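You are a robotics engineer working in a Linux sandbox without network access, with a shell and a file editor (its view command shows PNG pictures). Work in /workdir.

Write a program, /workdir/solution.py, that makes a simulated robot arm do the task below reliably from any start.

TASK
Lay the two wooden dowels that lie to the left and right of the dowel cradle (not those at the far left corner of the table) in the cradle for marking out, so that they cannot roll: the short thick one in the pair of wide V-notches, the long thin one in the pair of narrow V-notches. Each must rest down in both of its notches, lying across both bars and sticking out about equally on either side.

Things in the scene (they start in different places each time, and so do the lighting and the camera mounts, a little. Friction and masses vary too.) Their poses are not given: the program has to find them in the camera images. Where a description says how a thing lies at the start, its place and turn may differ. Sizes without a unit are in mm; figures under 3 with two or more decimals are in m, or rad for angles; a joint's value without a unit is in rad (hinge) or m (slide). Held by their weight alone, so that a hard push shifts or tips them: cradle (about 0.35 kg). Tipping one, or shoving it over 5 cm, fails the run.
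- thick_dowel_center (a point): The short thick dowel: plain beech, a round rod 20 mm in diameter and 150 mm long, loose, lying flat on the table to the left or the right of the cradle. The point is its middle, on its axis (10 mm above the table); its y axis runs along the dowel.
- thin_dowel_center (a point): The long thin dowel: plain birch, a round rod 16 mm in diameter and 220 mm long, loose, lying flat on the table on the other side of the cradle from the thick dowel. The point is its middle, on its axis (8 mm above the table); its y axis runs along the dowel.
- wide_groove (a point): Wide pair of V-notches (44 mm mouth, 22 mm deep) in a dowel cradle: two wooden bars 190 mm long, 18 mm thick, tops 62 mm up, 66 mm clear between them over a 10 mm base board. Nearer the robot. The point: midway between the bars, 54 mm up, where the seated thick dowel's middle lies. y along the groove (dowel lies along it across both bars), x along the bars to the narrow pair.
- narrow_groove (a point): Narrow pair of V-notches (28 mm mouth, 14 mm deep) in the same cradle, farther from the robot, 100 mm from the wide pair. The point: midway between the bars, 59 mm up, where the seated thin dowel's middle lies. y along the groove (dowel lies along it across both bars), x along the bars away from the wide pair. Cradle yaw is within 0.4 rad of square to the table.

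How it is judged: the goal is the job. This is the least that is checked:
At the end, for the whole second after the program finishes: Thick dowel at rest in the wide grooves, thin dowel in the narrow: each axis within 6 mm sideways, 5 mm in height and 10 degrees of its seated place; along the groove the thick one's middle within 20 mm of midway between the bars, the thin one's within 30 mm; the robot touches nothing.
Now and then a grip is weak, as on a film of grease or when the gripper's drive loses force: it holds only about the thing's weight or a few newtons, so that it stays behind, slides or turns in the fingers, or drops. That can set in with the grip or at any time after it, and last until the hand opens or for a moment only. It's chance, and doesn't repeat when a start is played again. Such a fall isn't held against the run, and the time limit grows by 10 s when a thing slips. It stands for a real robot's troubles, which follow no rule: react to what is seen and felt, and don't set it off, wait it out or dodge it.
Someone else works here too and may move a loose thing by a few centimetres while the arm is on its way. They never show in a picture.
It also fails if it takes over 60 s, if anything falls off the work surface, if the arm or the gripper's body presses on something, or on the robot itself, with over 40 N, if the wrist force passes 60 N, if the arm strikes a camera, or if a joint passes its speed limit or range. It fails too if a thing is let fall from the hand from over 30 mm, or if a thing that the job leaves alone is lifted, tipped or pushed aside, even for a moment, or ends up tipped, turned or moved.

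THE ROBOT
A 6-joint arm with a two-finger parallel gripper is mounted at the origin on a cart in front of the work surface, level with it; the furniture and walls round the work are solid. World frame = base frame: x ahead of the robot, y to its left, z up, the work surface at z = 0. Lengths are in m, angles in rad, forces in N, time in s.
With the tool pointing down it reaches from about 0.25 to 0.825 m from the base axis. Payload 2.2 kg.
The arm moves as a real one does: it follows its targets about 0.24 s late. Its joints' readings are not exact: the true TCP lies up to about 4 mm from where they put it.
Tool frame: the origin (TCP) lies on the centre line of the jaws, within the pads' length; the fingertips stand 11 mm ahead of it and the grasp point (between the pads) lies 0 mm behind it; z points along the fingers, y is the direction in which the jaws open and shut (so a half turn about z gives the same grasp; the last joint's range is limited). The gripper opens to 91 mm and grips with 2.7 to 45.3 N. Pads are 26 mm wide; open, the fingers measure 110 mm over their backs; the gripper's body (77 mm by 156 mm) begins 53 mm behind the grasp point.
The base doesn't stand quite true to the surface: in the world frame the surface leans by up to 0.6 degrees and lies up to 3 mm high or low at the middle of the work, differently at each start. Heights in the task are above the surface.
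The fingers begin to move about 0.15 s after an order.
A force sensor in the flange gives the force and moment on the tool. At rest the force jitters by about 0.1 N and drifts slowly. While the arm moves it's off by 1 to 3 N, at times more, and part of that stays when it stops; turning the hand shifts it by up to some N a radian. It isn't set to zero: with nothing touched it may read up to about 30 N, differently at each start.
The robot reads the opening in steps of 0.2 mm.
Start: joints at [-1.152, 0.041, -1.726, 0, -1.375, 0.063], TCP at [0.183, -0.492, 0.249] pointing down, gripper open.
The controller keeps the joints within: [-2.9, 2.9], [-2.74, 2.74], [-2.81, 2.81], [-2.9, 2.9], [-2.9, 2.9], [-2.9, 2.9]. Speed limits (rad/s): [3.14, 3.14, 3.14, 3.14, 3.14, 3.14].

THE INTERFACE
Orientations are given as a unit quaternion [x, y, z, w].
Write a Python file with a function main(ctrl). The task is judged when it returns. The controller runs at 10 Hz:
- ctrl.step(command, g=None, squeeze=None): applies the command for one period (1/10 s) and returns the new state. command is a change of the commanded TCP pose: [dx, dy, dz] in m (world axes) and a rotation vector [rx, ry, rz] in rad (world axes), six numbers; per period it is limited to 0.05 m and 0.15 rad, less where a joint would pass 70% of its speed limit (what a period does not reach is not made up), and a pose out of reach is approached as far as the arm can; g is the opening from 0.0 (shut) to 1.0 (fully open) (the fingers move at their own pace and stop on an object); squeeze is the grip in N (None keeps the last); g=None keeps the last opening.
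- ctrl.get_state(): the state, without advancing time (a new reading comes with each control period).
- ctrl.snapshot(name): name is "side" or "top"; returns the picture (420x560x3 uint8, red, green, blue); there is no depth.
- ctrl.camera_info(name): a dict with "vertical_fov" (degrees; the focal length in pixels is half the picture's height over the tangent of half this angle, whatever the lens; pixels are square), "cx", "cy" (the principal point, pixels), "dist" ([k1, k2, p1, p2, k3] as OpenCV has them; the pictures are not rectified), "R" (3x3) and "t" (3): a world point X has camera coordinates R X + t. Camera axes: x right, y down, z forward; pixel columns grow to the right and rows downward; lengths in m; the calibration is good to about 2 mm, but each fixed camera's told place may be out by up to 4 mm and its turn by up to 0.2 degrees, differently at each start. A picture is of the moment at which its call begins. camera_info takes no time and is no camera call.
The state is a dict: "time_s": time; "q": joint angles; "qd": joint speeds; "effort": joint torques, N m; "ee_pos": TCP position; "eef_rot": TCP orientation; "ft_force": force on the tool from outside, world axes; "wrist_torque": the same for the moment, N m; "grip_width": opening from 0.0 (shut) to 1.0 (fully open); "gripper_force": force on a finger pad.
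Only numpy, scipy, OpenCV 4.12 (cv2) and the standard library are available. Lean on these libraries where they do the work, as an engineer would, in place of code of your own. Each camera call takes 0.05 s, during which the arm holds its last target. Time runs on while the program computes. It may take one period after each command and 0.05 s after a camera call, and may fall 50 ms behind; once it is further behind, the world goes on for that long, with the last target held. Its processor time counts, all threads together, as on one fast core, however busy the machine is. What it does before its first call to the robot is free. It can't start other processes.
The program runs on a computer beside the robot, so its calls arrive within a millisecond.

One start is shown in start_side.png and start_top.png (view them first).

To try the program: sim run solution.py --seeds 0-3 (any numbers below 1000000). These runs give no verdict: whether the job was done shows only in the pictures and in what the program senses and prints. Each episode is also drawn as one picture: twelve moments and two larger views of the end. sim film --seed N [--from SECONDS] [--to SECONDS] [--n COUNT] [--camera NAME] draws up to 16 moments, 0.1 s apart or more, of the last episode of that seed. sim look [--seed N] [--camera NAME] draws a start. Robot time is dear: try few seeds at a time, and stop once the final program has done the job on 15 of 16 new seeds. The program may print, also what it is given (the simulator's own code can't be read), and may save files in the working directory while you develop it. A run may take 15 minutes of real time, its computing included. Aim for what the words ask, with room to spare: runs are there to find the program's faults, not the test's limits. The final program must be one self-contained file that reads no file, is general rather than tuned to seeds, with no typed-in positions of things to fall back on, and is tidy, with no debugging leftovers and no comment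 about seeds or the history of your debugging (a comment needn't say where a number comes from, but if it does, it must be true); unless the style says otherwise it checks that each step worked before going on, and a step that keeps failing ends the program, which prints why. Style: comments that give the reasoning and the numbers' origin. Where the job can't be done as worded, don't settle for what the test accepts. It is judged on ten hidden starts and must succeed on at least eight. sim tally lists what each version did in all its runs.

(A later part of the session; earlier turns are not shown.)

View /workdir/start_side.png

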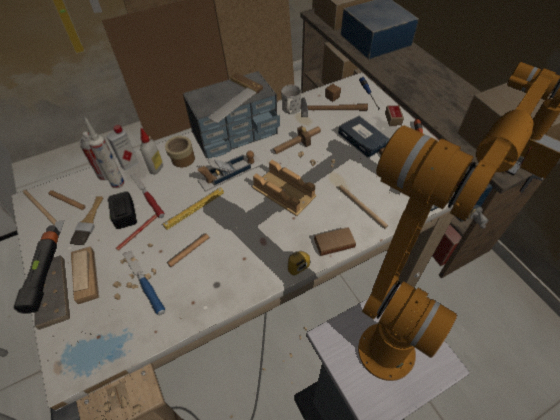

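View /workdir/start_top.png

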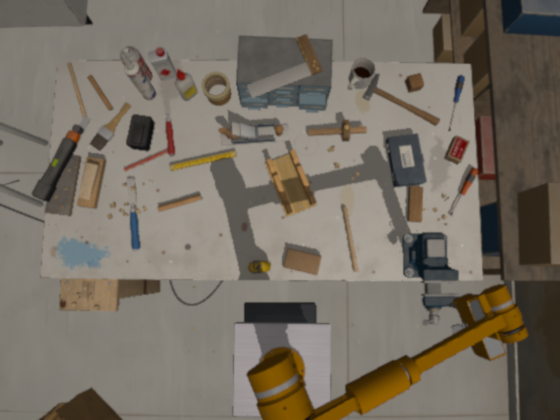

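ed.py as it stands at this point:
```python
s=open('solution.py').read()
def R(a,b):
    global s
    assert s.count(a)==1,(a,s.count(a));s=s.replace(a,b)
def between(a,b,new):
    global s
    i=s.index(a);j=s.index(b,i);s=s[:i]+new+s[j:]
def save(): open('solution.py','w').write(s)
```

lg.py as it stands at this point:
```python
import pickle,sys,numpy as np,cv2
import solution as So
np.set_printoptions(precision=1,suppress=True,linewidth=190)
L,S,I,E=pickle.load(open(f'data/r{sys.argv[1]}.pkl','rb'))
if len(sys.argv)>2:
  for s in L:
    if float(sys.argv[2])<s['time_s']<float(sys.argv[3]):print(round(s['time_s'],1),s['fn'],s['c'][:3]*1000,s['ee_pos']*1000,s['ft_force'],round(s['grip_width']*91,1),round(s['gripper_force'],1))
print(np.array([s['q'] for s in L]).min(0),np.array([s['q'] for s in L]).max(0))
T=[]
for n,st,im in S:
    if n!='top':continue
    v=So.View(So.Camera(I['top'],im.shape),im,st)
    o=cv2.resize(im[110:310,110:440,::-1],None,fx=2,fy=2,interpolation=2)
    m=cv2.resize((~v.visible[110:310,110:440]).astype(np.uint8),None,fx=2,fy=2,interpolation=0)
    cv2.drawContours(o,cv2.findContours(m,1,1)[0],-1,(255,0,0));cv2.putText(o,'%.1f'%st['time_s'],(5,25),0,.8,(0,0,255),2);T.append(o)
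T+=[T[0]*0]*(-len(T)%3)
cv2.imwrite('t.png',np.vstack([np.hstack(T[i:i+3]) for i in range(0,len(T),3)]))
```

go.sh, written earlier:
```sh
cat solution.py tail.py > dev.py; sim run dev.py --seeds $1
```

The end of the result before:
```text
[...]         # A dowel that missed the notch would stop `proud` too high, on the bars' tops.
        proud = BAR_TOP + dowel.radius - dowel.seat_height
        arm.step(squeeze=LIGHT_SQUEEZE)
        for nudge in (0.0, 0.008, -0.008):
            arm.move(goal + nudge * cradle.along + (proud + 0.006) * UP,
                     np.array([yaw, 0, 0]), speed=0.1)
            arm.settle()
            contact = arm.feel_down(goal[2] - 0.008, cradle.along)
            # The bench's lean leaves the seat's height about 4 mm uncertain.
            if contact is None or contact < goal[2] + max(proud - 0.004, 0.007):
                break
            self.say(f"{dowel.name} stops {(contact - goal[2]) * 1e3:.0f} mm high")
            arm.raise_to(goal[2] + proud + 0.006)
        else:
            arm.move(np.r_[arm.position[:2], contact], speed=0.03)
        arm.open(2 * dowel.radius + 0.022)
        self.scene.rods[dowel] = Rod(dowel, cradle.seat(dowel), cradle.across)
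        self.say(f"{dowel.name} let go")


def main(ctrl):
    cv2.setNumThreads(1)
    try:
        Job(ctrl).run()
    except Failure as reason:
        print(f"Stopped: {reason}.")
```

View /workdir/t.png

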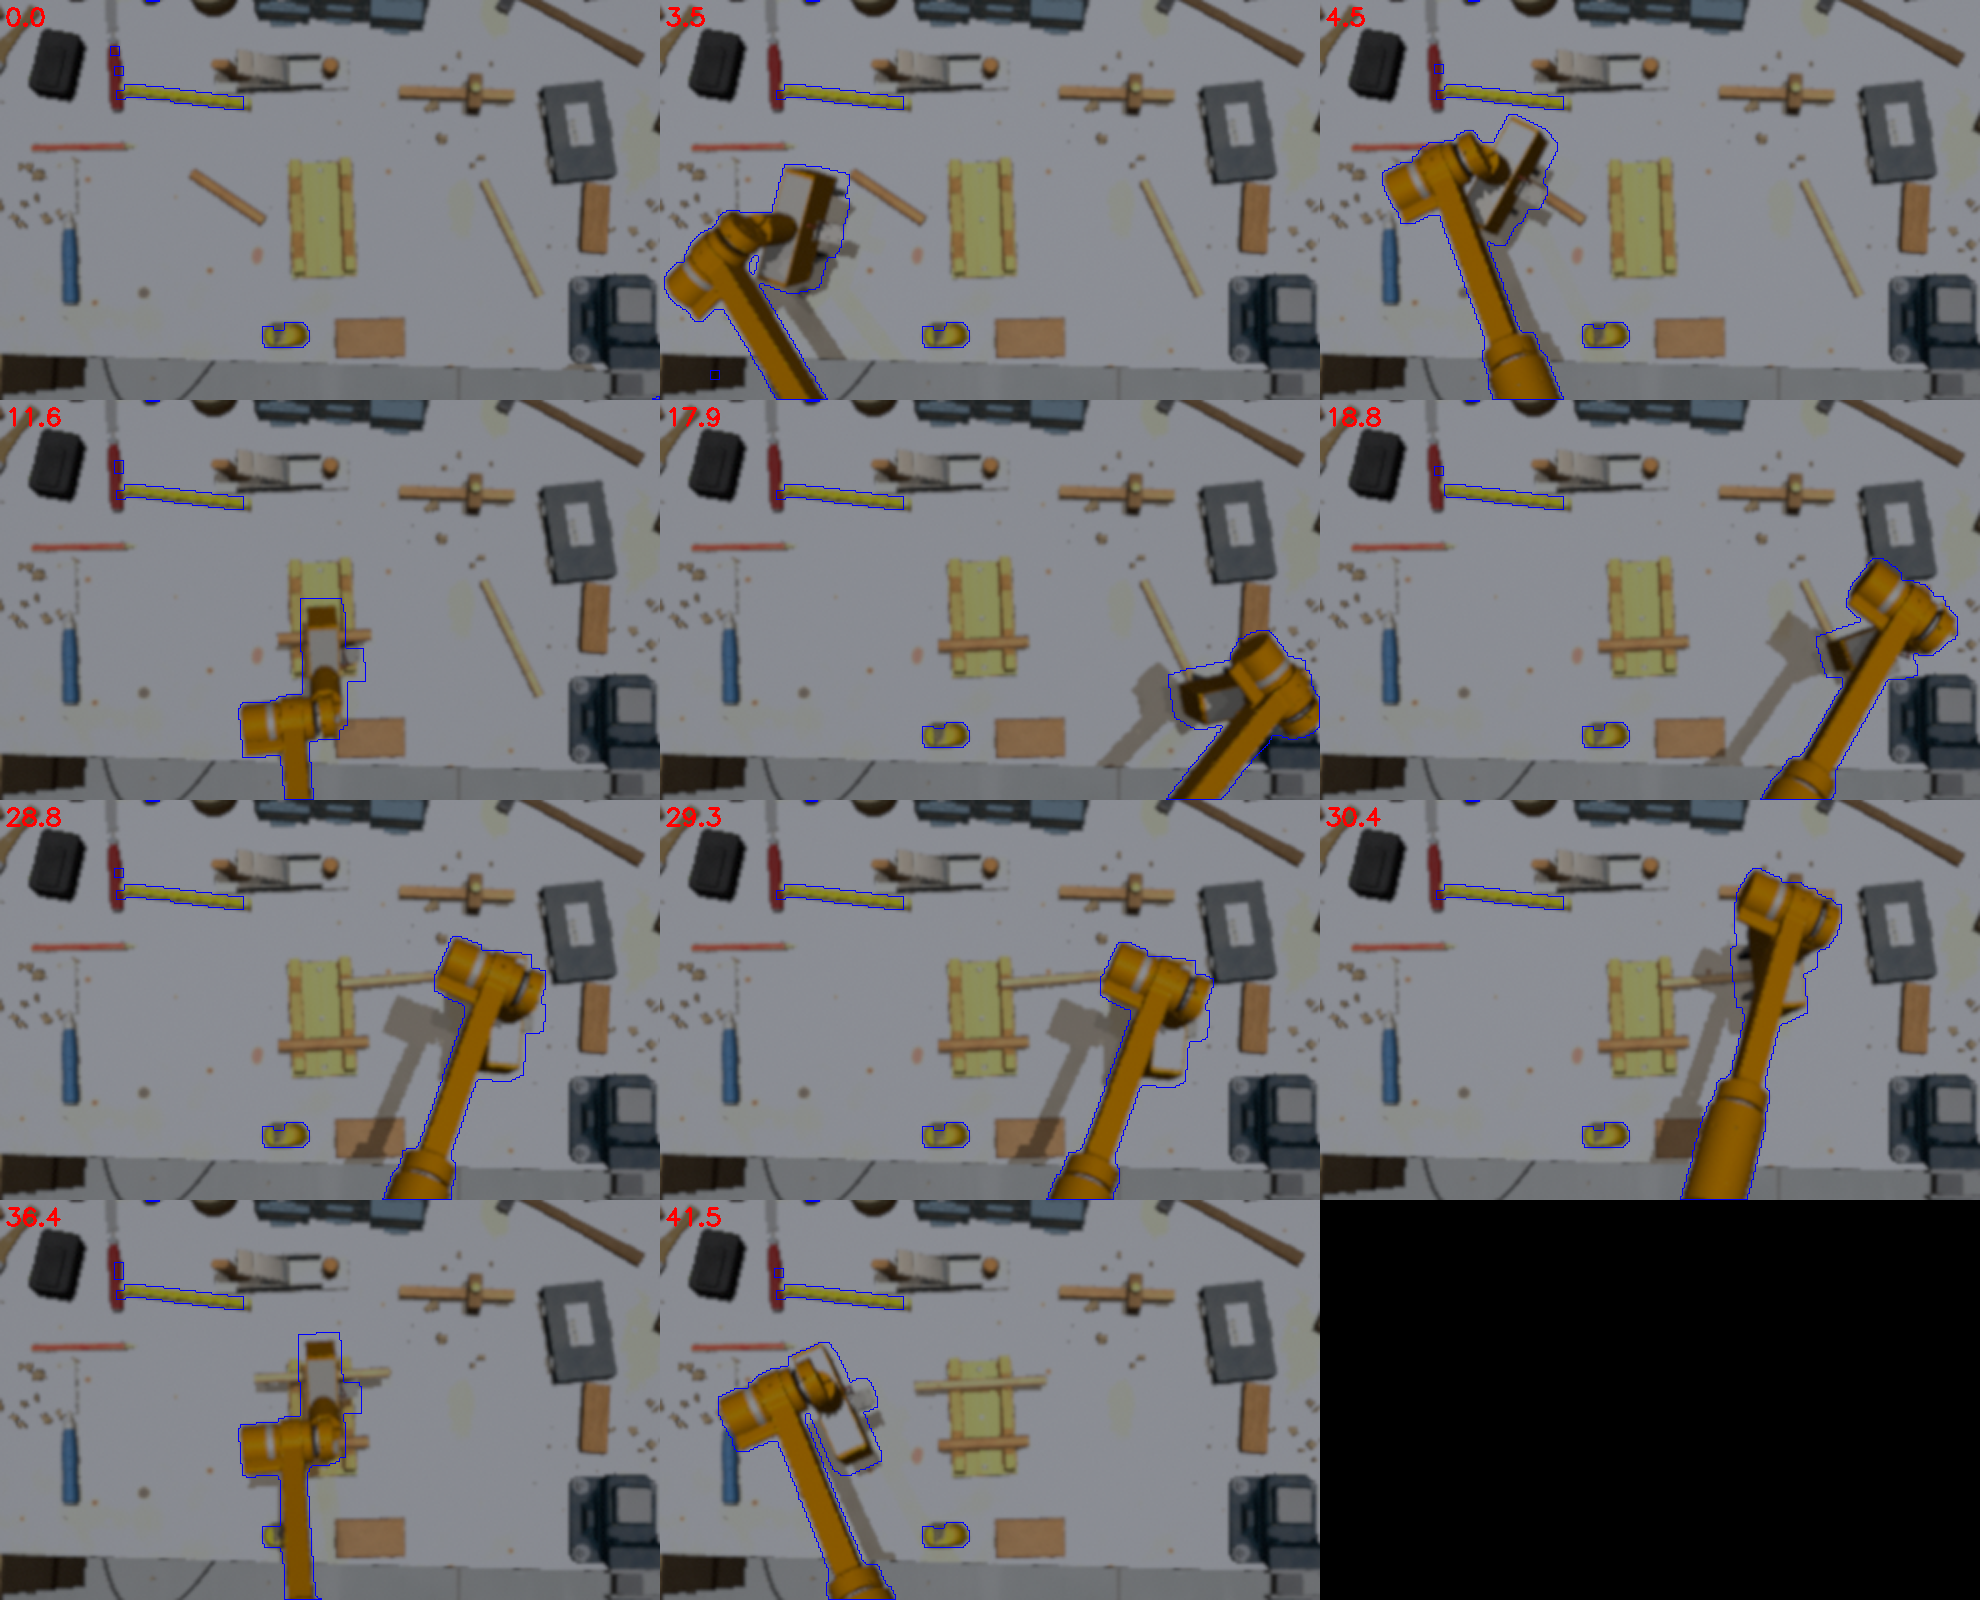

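```bash
cd /workdir; python3 - <<'E'
from ed import *
R("""                break
        return due
""","""                return due
        raise Failure("the looks keep contradicting each other")
""")
R("        for _ in range(4):\n            due","        for _ in range(5):\n            due")
save()
E
sim run solution.py --seeds 5000-5007 | grep -v "gripped\|let go\|printed"; sim tally | tail -2
```

```text
seed 5000: ran (32.16 s, 2.16 s of it while the program computed)
  peaks (forces smoothed over 0.04 s; joint_speed as a share of its limit): {'wrist_N': 15.96, 'joint_speed': 0.43}; upsets: ['thick_dowel was moved 32 mm at 14.9 s']
     10.1 s  thin dowel is held -0.1 mm off its middle, swung -0.8 degrees; camera and arm differ by 3.1 mm
     15.9 s  thick dowel is in a new place; looking again
     24.6 s  thick dowel is held 4.0 mm off its middle, swung -1.3 degrees; camera and arm differ by 3.3 mm
     30.6 s  thick dowel is seen seated: 0.3 mm sideways, -2.9 mm along, 0.0 degrees off
     30.6 s  thin dowel is seen seated: 0.2 mm sideways, -2.5 mm along, 0.1 degrees off
seed 5001: ran (32.56 s, 1.91 s of it while the program computed)
  peaks (forces smoothed over 0.04 s; joint_speed as a share of its limit): {'wrist_N': 22.53, 'joint_speed': 0.35}
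     11.3 s  thin dowel is held 0.6 mm off its middle, swung 1.0 degrees; camera and arm differ by -1.8 mm
     25.4 s  thick dowel is held -4.4 mm off its middle, swung -0.1 degrees; camera and arm differ by -1.5 mm
     31.0 s  thick dowel is seen seated: 0.5 mm sideways, -0.8 mm along, 0.1 degrees off
     31.0 s  thin dowel is seen seated: 0.4 mm sideways, -0.8 mm along, 0.1 degrees off
seed 5002: ran (31.89 s, 2.09 s of it while the program computed)
  peaks (forces smoothed over 0.04 s; joint_speed as a share of its limit): {'wrist_N': 26.98, 'joint_speed': 0.58}; upsets: ['thick_dowel was moved 31 mm at 14.9 s']
     10.2 s  thin dowel is held -3.5 mm off its middle, swung 0.1 degrees; camera and arm differ by 3.2 mm
     15.7 s  thick dowel is in a new place; looking again
     24.6 s  thick dowel is held -4.5 mm off its middle, swung 1.0 degrees; camera and arm differ by 2.6 mm
     30.2 s  thick dowel is seen seated: 0.3 mm sideways, -1.2 mm along, 0.3 degrees off
     30.2 s  thin dowel is seen seated: 0.4 mm sideways, -0.7 mm along, 0.0 degrees off
seed 5003: stopped at 60.00 s: out of time (60.0 s, 6.81 s of it while the program computed)
  peaks (forces smoothed over 0.04 s; joint_speed as a share of its limit): {'wrist_N': 21.71, 'joint_speed': 0.54}; upsets: ['thick_dowel was moved 25 mm at 2.1 s']
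      2.3 s  thick dowel is in a new place; looking again
     10.8 s  thick dowel is held -3.2 mm off its middle, swung -0.1 degrees; camera and arm differ by 4.6 mm
     26.1 s  thin dowel is held 0.1 mm off its middle, swung 2.2 degrees; camera and arm differ by 4.6 mm
     36.3 s  thick dowel is in a new place; looking again
     46.5 s  thick dowel: the fingers did not close on it
     54.5 s  thick dowel: the fingers did not close on it
     56.0 s  thick dowel is in a new place; looking again
     56.5 s  thick dowel is in a new place; looking again
seed 5004: ran (34.12 s, 1.77 s of it while the program computed)
  peaks (forces smoothed over 0.04 s; joint_speed as a share of its limit): {'wrist_N': 21.7, 'joint_speed': 0.38}
     11.8 s  thin dowel is held 0.2 mm off its middle, swung 0.3 degrees; camera and arm differ by -2.2 mm
     26.5 s  thick dowel is held 1.9 mm off its middle, swung -0.3 degrees; camera and arm differ by -1.5 mm
     32.5 s  thick dowel is seen seated: 0.2 mm sideways, -0.6 mm along, 0.0 degrees off
     32.5 s  thin dowel is seen seated: 0.3 mm sideways, -0.4 mm along, 0.3 degrees off
seed 5005: ran (32.79 s, 1.84 s of it while the program computed)
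  peaks (forces smoothed over 0.04 s; joint_speed as a share of its limit): {'wrist_N': 16.45, 'joint_speed': 0.35}
     11.7 s  thin dowel is held 0.4 mm off its middle, swung -0.3 degrees; camera and arm differ by 2.0 mm
     25.7 s  thick dowel is held 1.0 mm off its middle, swung 2.9 degrees; camera and arm differ by 2.1 mm
     31.2 s  thick dowel is seen seated: 1.1 mm sideways, -0.3 mm along, 0.0 degrees off
     31.2 s  thin dowel is seen seated: 1.2 mm sideways, -0.7 mm along, 0.0 degrees off
seed 5006: ran (34.82 s, 1.87 s of it while the program computed)
  peaks (forces smoothed over 0.04 s; joint_speed as a share of its limit): {'wrist_N': 21.0, 'joint_speed': 0.63}
     11.4 s  thin dowel is held -1.6 mm off its middle, swung -0.2 degrees; camera and arm differ by -0.8 mm
     27.0 s  thick dowel is held 2.9 mm off its middle, swung -1.9 degrees; camera and arm differ by -0.1 mm
     33.2 s  thick dowel is seen seated: -0.3 mm sideways, -2.1 mm along, 0.0 degrees off
     33.2 s  thin dowel is seen seated: 0.9 mm sideways, -0.7 mm along, 0.2 degrees off
seed 5007: ran (32.56 s, 1.91 s of it while the program computed)
  peaks (forces smoothed over 0.04 s; joint_speed as a share of its limit): {'wrist_N': 12.6, 'joint_speed': 0.48}
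     10.3 s  thin dowel is held -1.2 mm off its middle, swung -1.8 degrees; camera and arm differ by 1.9 mm
     25.4 s  thick dowel is held -1.0 mm off its middle, swung 3.8 degrees; camera and arm differ by 2.1 mm
     30.9 s  thick dowel is seen seated: 0.5 mm sideways, 0.1 mm along, 0.1 degrees off
     30.9 s  thin dowel is seen seated: 0.3 mm sideways, -0.1 mm along, 0.3 degrees off
seed 5000 drawn, picture: /workdir/pics/film_43_5000.png
seed 5001 drawn, picture: /workdir/pics/film_43_5001.png
seed 5002 drawn, picture: /workdir/pics/film_43_5002.png
seed 5003 drawn, picture: /workdir/pics/film_43_5003.png
seed 5004 drawn, picture: /workdir/pics/film_43_5004.png
seed 5005 drawn, picture: /workdir/pics/film_43_5005.png
seed 5006 drawn, picture: /workdir/pics/film_43_5006.png
seed 5007 drawn, picture: /workdir/pics/film_43_5007.png
8 run
version 11, dev.py: 2 runs, on seeds 200-201; peak wrist force 20 N, highest fall 10 mm, largest shift of a thing to be left alone 0 mm
version 12, solution.py as it stands: 8 runs, on seeds 5000-5007; peak wrist force 27 N, highest fall 0 mm, largest shift of a thing to be left alone 0 mm
```

```bash
cd /workdir; sh go.sh 5003 > l.txt; cat l.txt; T=$(grep -o "log [0-9_]*" l.txt | cut -d' ' -f2); echo $T > tag; python3 lg.py $T
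```

View /workdir/t.png

```text
seed 5003: ran (47.78 s, 8.38 s of it while the program computed)
  peaks (forces smoothed over 0.04 s; joint_speed as a share of its limit): {'wrist_N': 21.66, 'joint_speed': 0.54}; upsets: ['thick_dowel was moved 25 mm at 2.1 s']
  printed:
      2.3 s  thick dowel is in a new place; looking again
      8.4 s  thick dowel gripped
     10.8 s  thick dowel is held -3.2 mm off its middle, swung -0.2 degrees; camera and arm differ by 4.7 mm
     15.2 s  thick dowel let go
     23.3 s  thin dowel gripped
     26.2 s  thin dowel is held 0.0 mm off its middle, swung 2.3 degrees; camera and arm differ by 4.9 mm
     30.1 s  thin dowel let go
     36.4 s  thick dowel is in a new place; looking again
    Stopped: the thick dowel is not seen lying still within reach.
    log 31681_5342
seed 5003 drawn, picture: /workdir/pics/film_44_5003.png
1 run
[-1.2 -0.1 -2.2 -0.3 -1.4 -1.4] [ 1.3  0.5 -1.4  0.3 -0.5  1.8]
```

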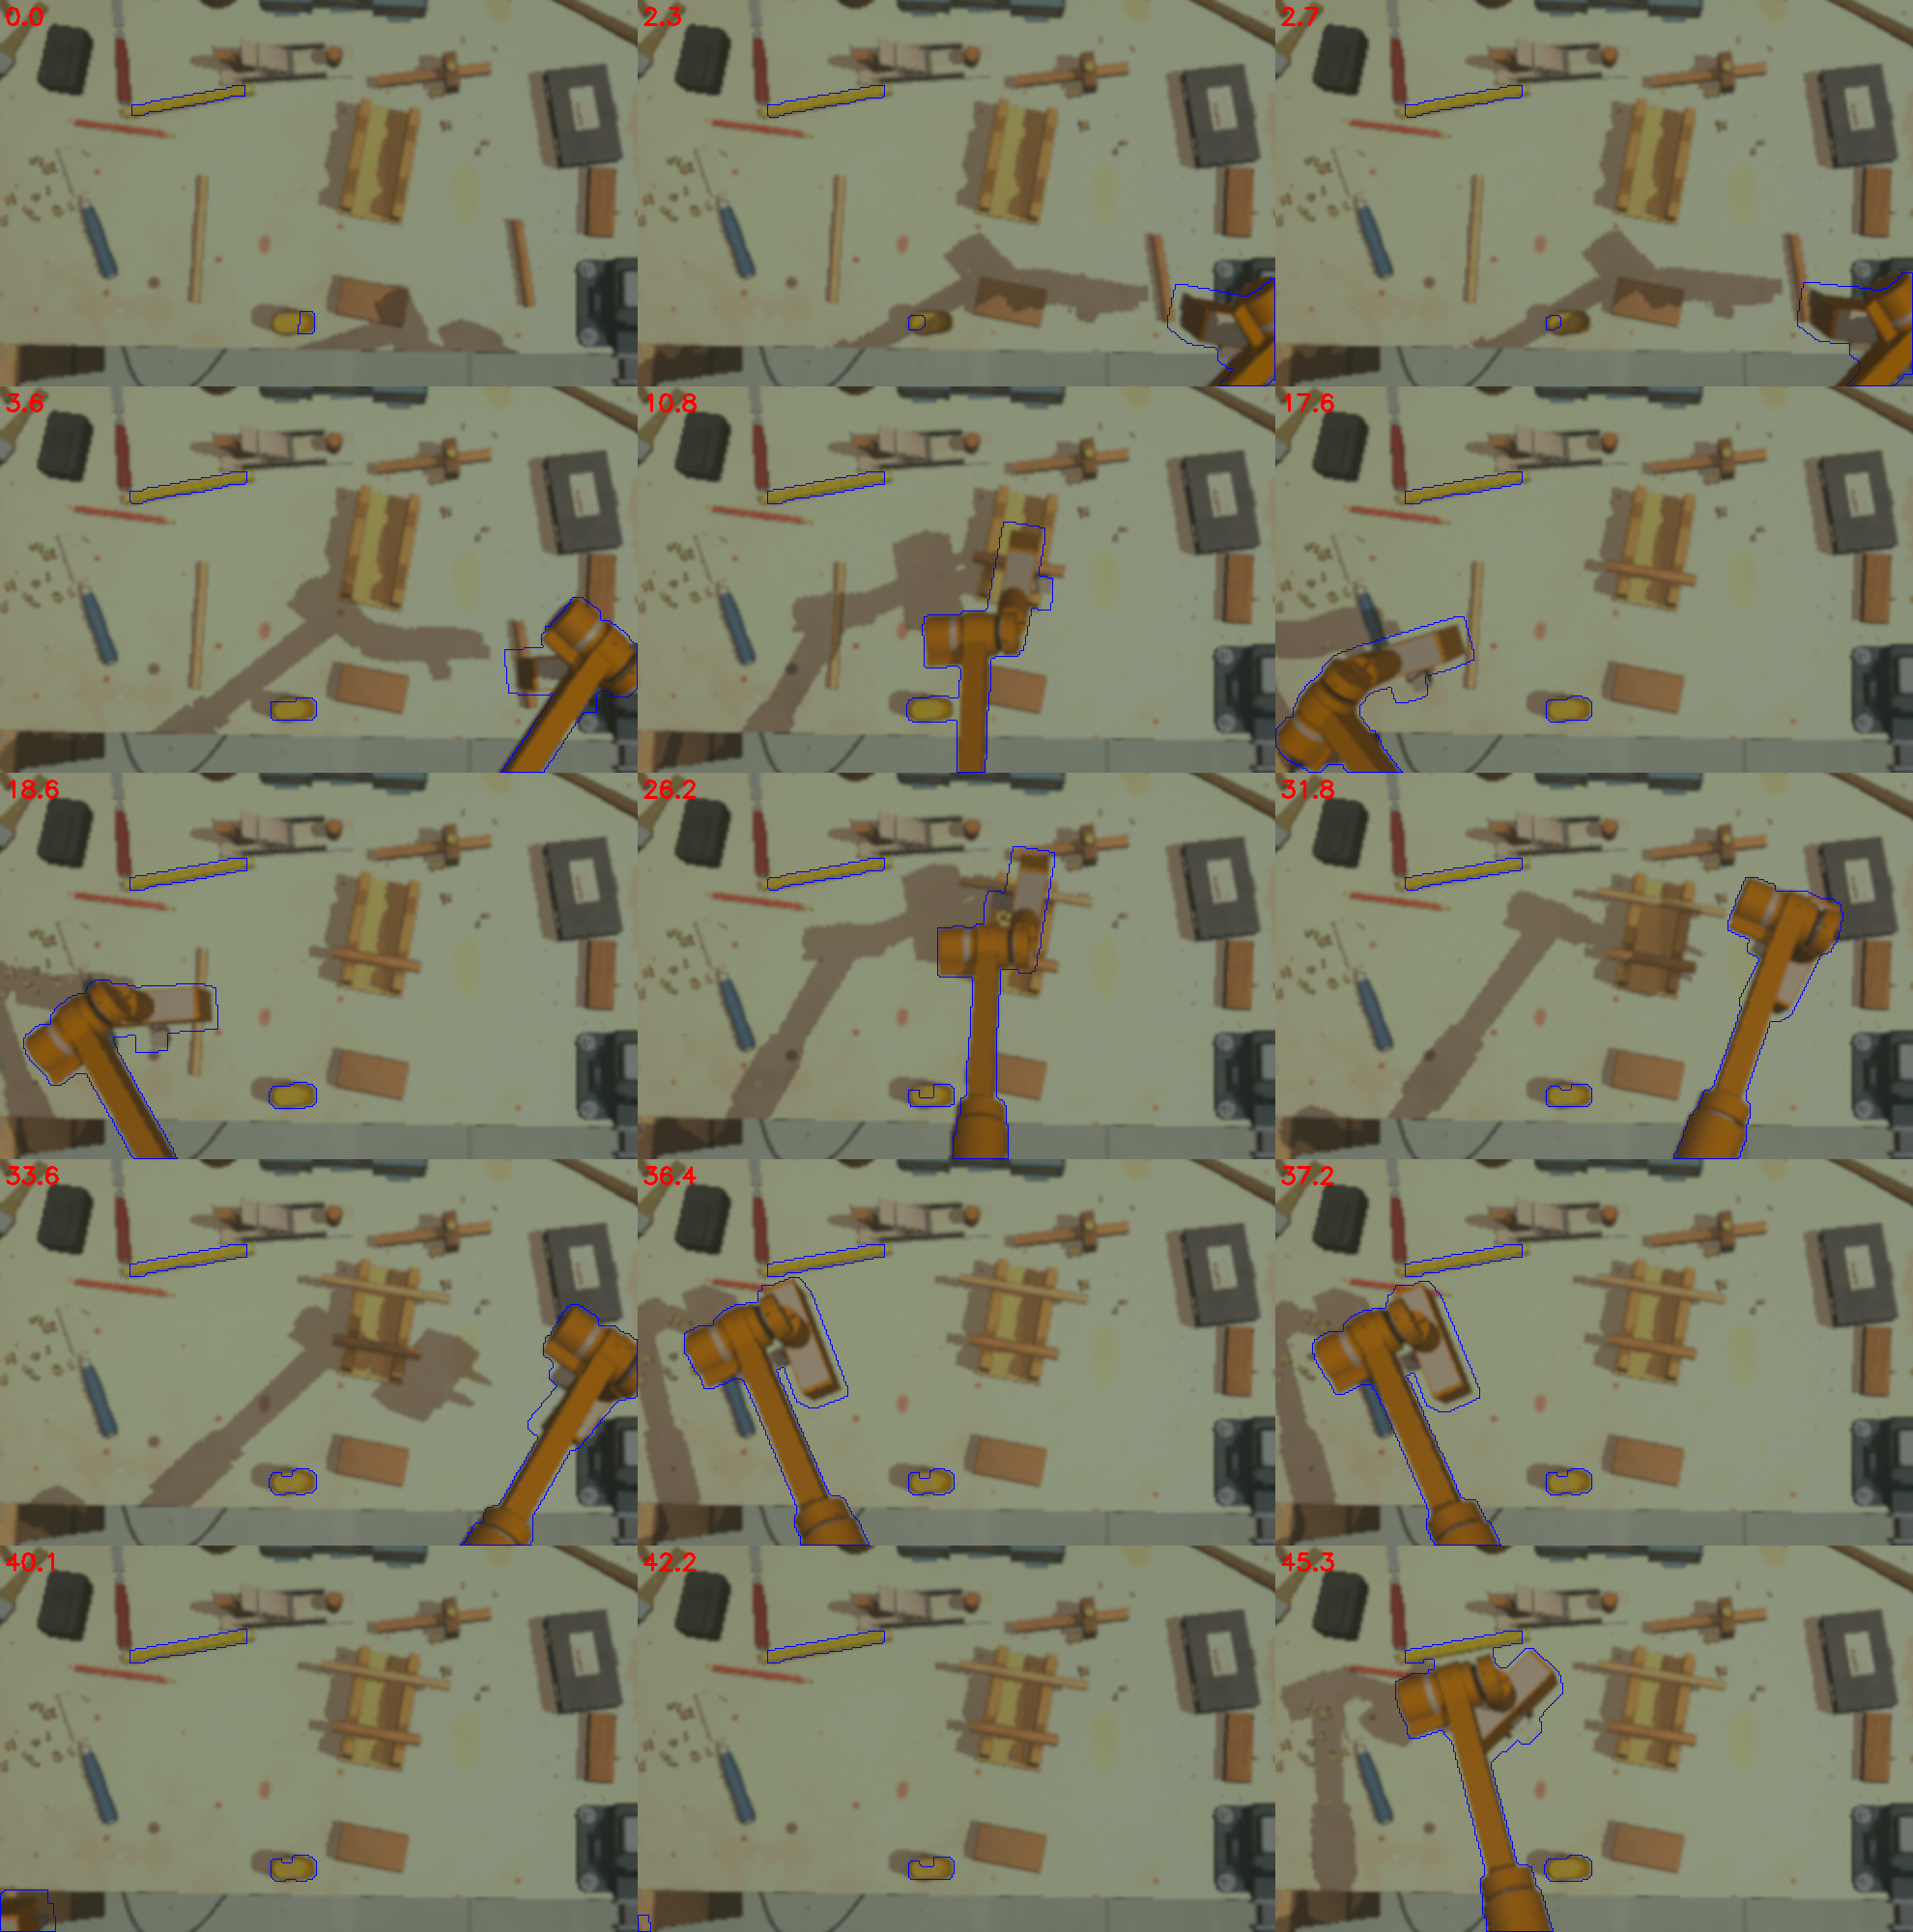

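```bash
cd /workdir; cat > p3.py <<'E'
import cv2,numpy as np,pickle,solution as So
np.set_printoptions(precision=3,suppress=True,linewidth=200)
L,S,I,_=pickle.load(open('data/r31681_5342.pkl','rb'))
class C:
    i=-1
    def snapshot(s,n):s.i+=1;return S[s.i][2]
    def get_state(s):return S[max(s.i,0)][1]
    def camera_info(s,n):return I[n]
c=C();sc=So.Scene(c);print(sc.tints.values(),sc.cradle_tints,sc.gain)
o=So.View.search
def srch(s,*a):
    r=o(s,*a);print('   search',round(float(r[0]),2),r[1]);return r
So.View.search=srch
rows=[]
for k in (9,10,11,13):
    sc.rods={d:So.Rod(d,sc.cradle.seat(d),sc.cradle.across) for d in So.DOWELS}
    c.i=k-1;print(S[k][1]['time_s'],sc.look());bg=sc.background(So.THICK);v=sc.view
    r=sc.follow(So.THICK,True);print(r and r.centre-sc.cradle.seat(So.THICK))
    g=lambda a:cv2.cvtColor(np.clip(a,0,255).astype(np.uint8),8)
    st=So.unlike(v.tint,bg)
    rows.append(np.hstack([a[140:240,230:350] for a in (S[k][2][...,::-1],g(v.tint[...,0]*400+40),g(v.tint[...,1]*800+40),g(st*255),g(128+127*(st-So.unlike_wood(v.tint,sc.tints[So.THICK]))))]))
print('shadow',sc.view.tint[180,256],sc.view.tint[185,268:274])
cv2.imwrite('t.png',cv2.resize(np.vstack(rows),None,fx=3.2,fy=3.2,interpolation=0))
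E
python3 p3.py
```

View /workdir/t.png

```text
dict_values([array([0.261, 0.175], dtype=float32), array([0.213, 0.082], dtype=float32)]) [[0.326 0.104]
 [0.37  0.156]] 1.0
31.8167 0.0018665478719018438
   search 0.19 [ 0.57 -0.06  0.03]
   search -0.06 [ 0.622 -0.048  0.03 ]
   search 0.19 [ 0.57 -0.06  0.03]
   search 0.01 [ 0.766 -0.136  0.03 ]
None
33.6083 0.0005657523122376942
   search -0.07 [ 0.57  -0.064  0.03 ]
   search 0.08 [0.246 0.552 0.03 ]
None
36.35 2.203385459099451e-05
   search 0.17 [ 0.57  -0.064  0.03 ]
   search -0.16 [ 0.63  -0.084  0.03 ]
   search 0.32 [0.278 0.468 0.03 ]
[-0.286  0.536 -0.044]
40.1083 0.0
   search 0.1 [ 0.57  -0.064  0.03 ]
   search -0.23 [ 0.63  -0.084  0.03 ]
   search 0.2 [0.278 0.468 0.03 ]
   search 0.15 [0.23  0.484 0.03 ]
   search 0.1 [ 0.57  -0.064  0.03 ]
None
shadow [0.027 0.001] [[0.017 0.001]
 [0.019 0.004]
 [0.019 0.004]
 [0.027 0.001]
 [0.019 0.004]
 [0.022 0.008]]
```

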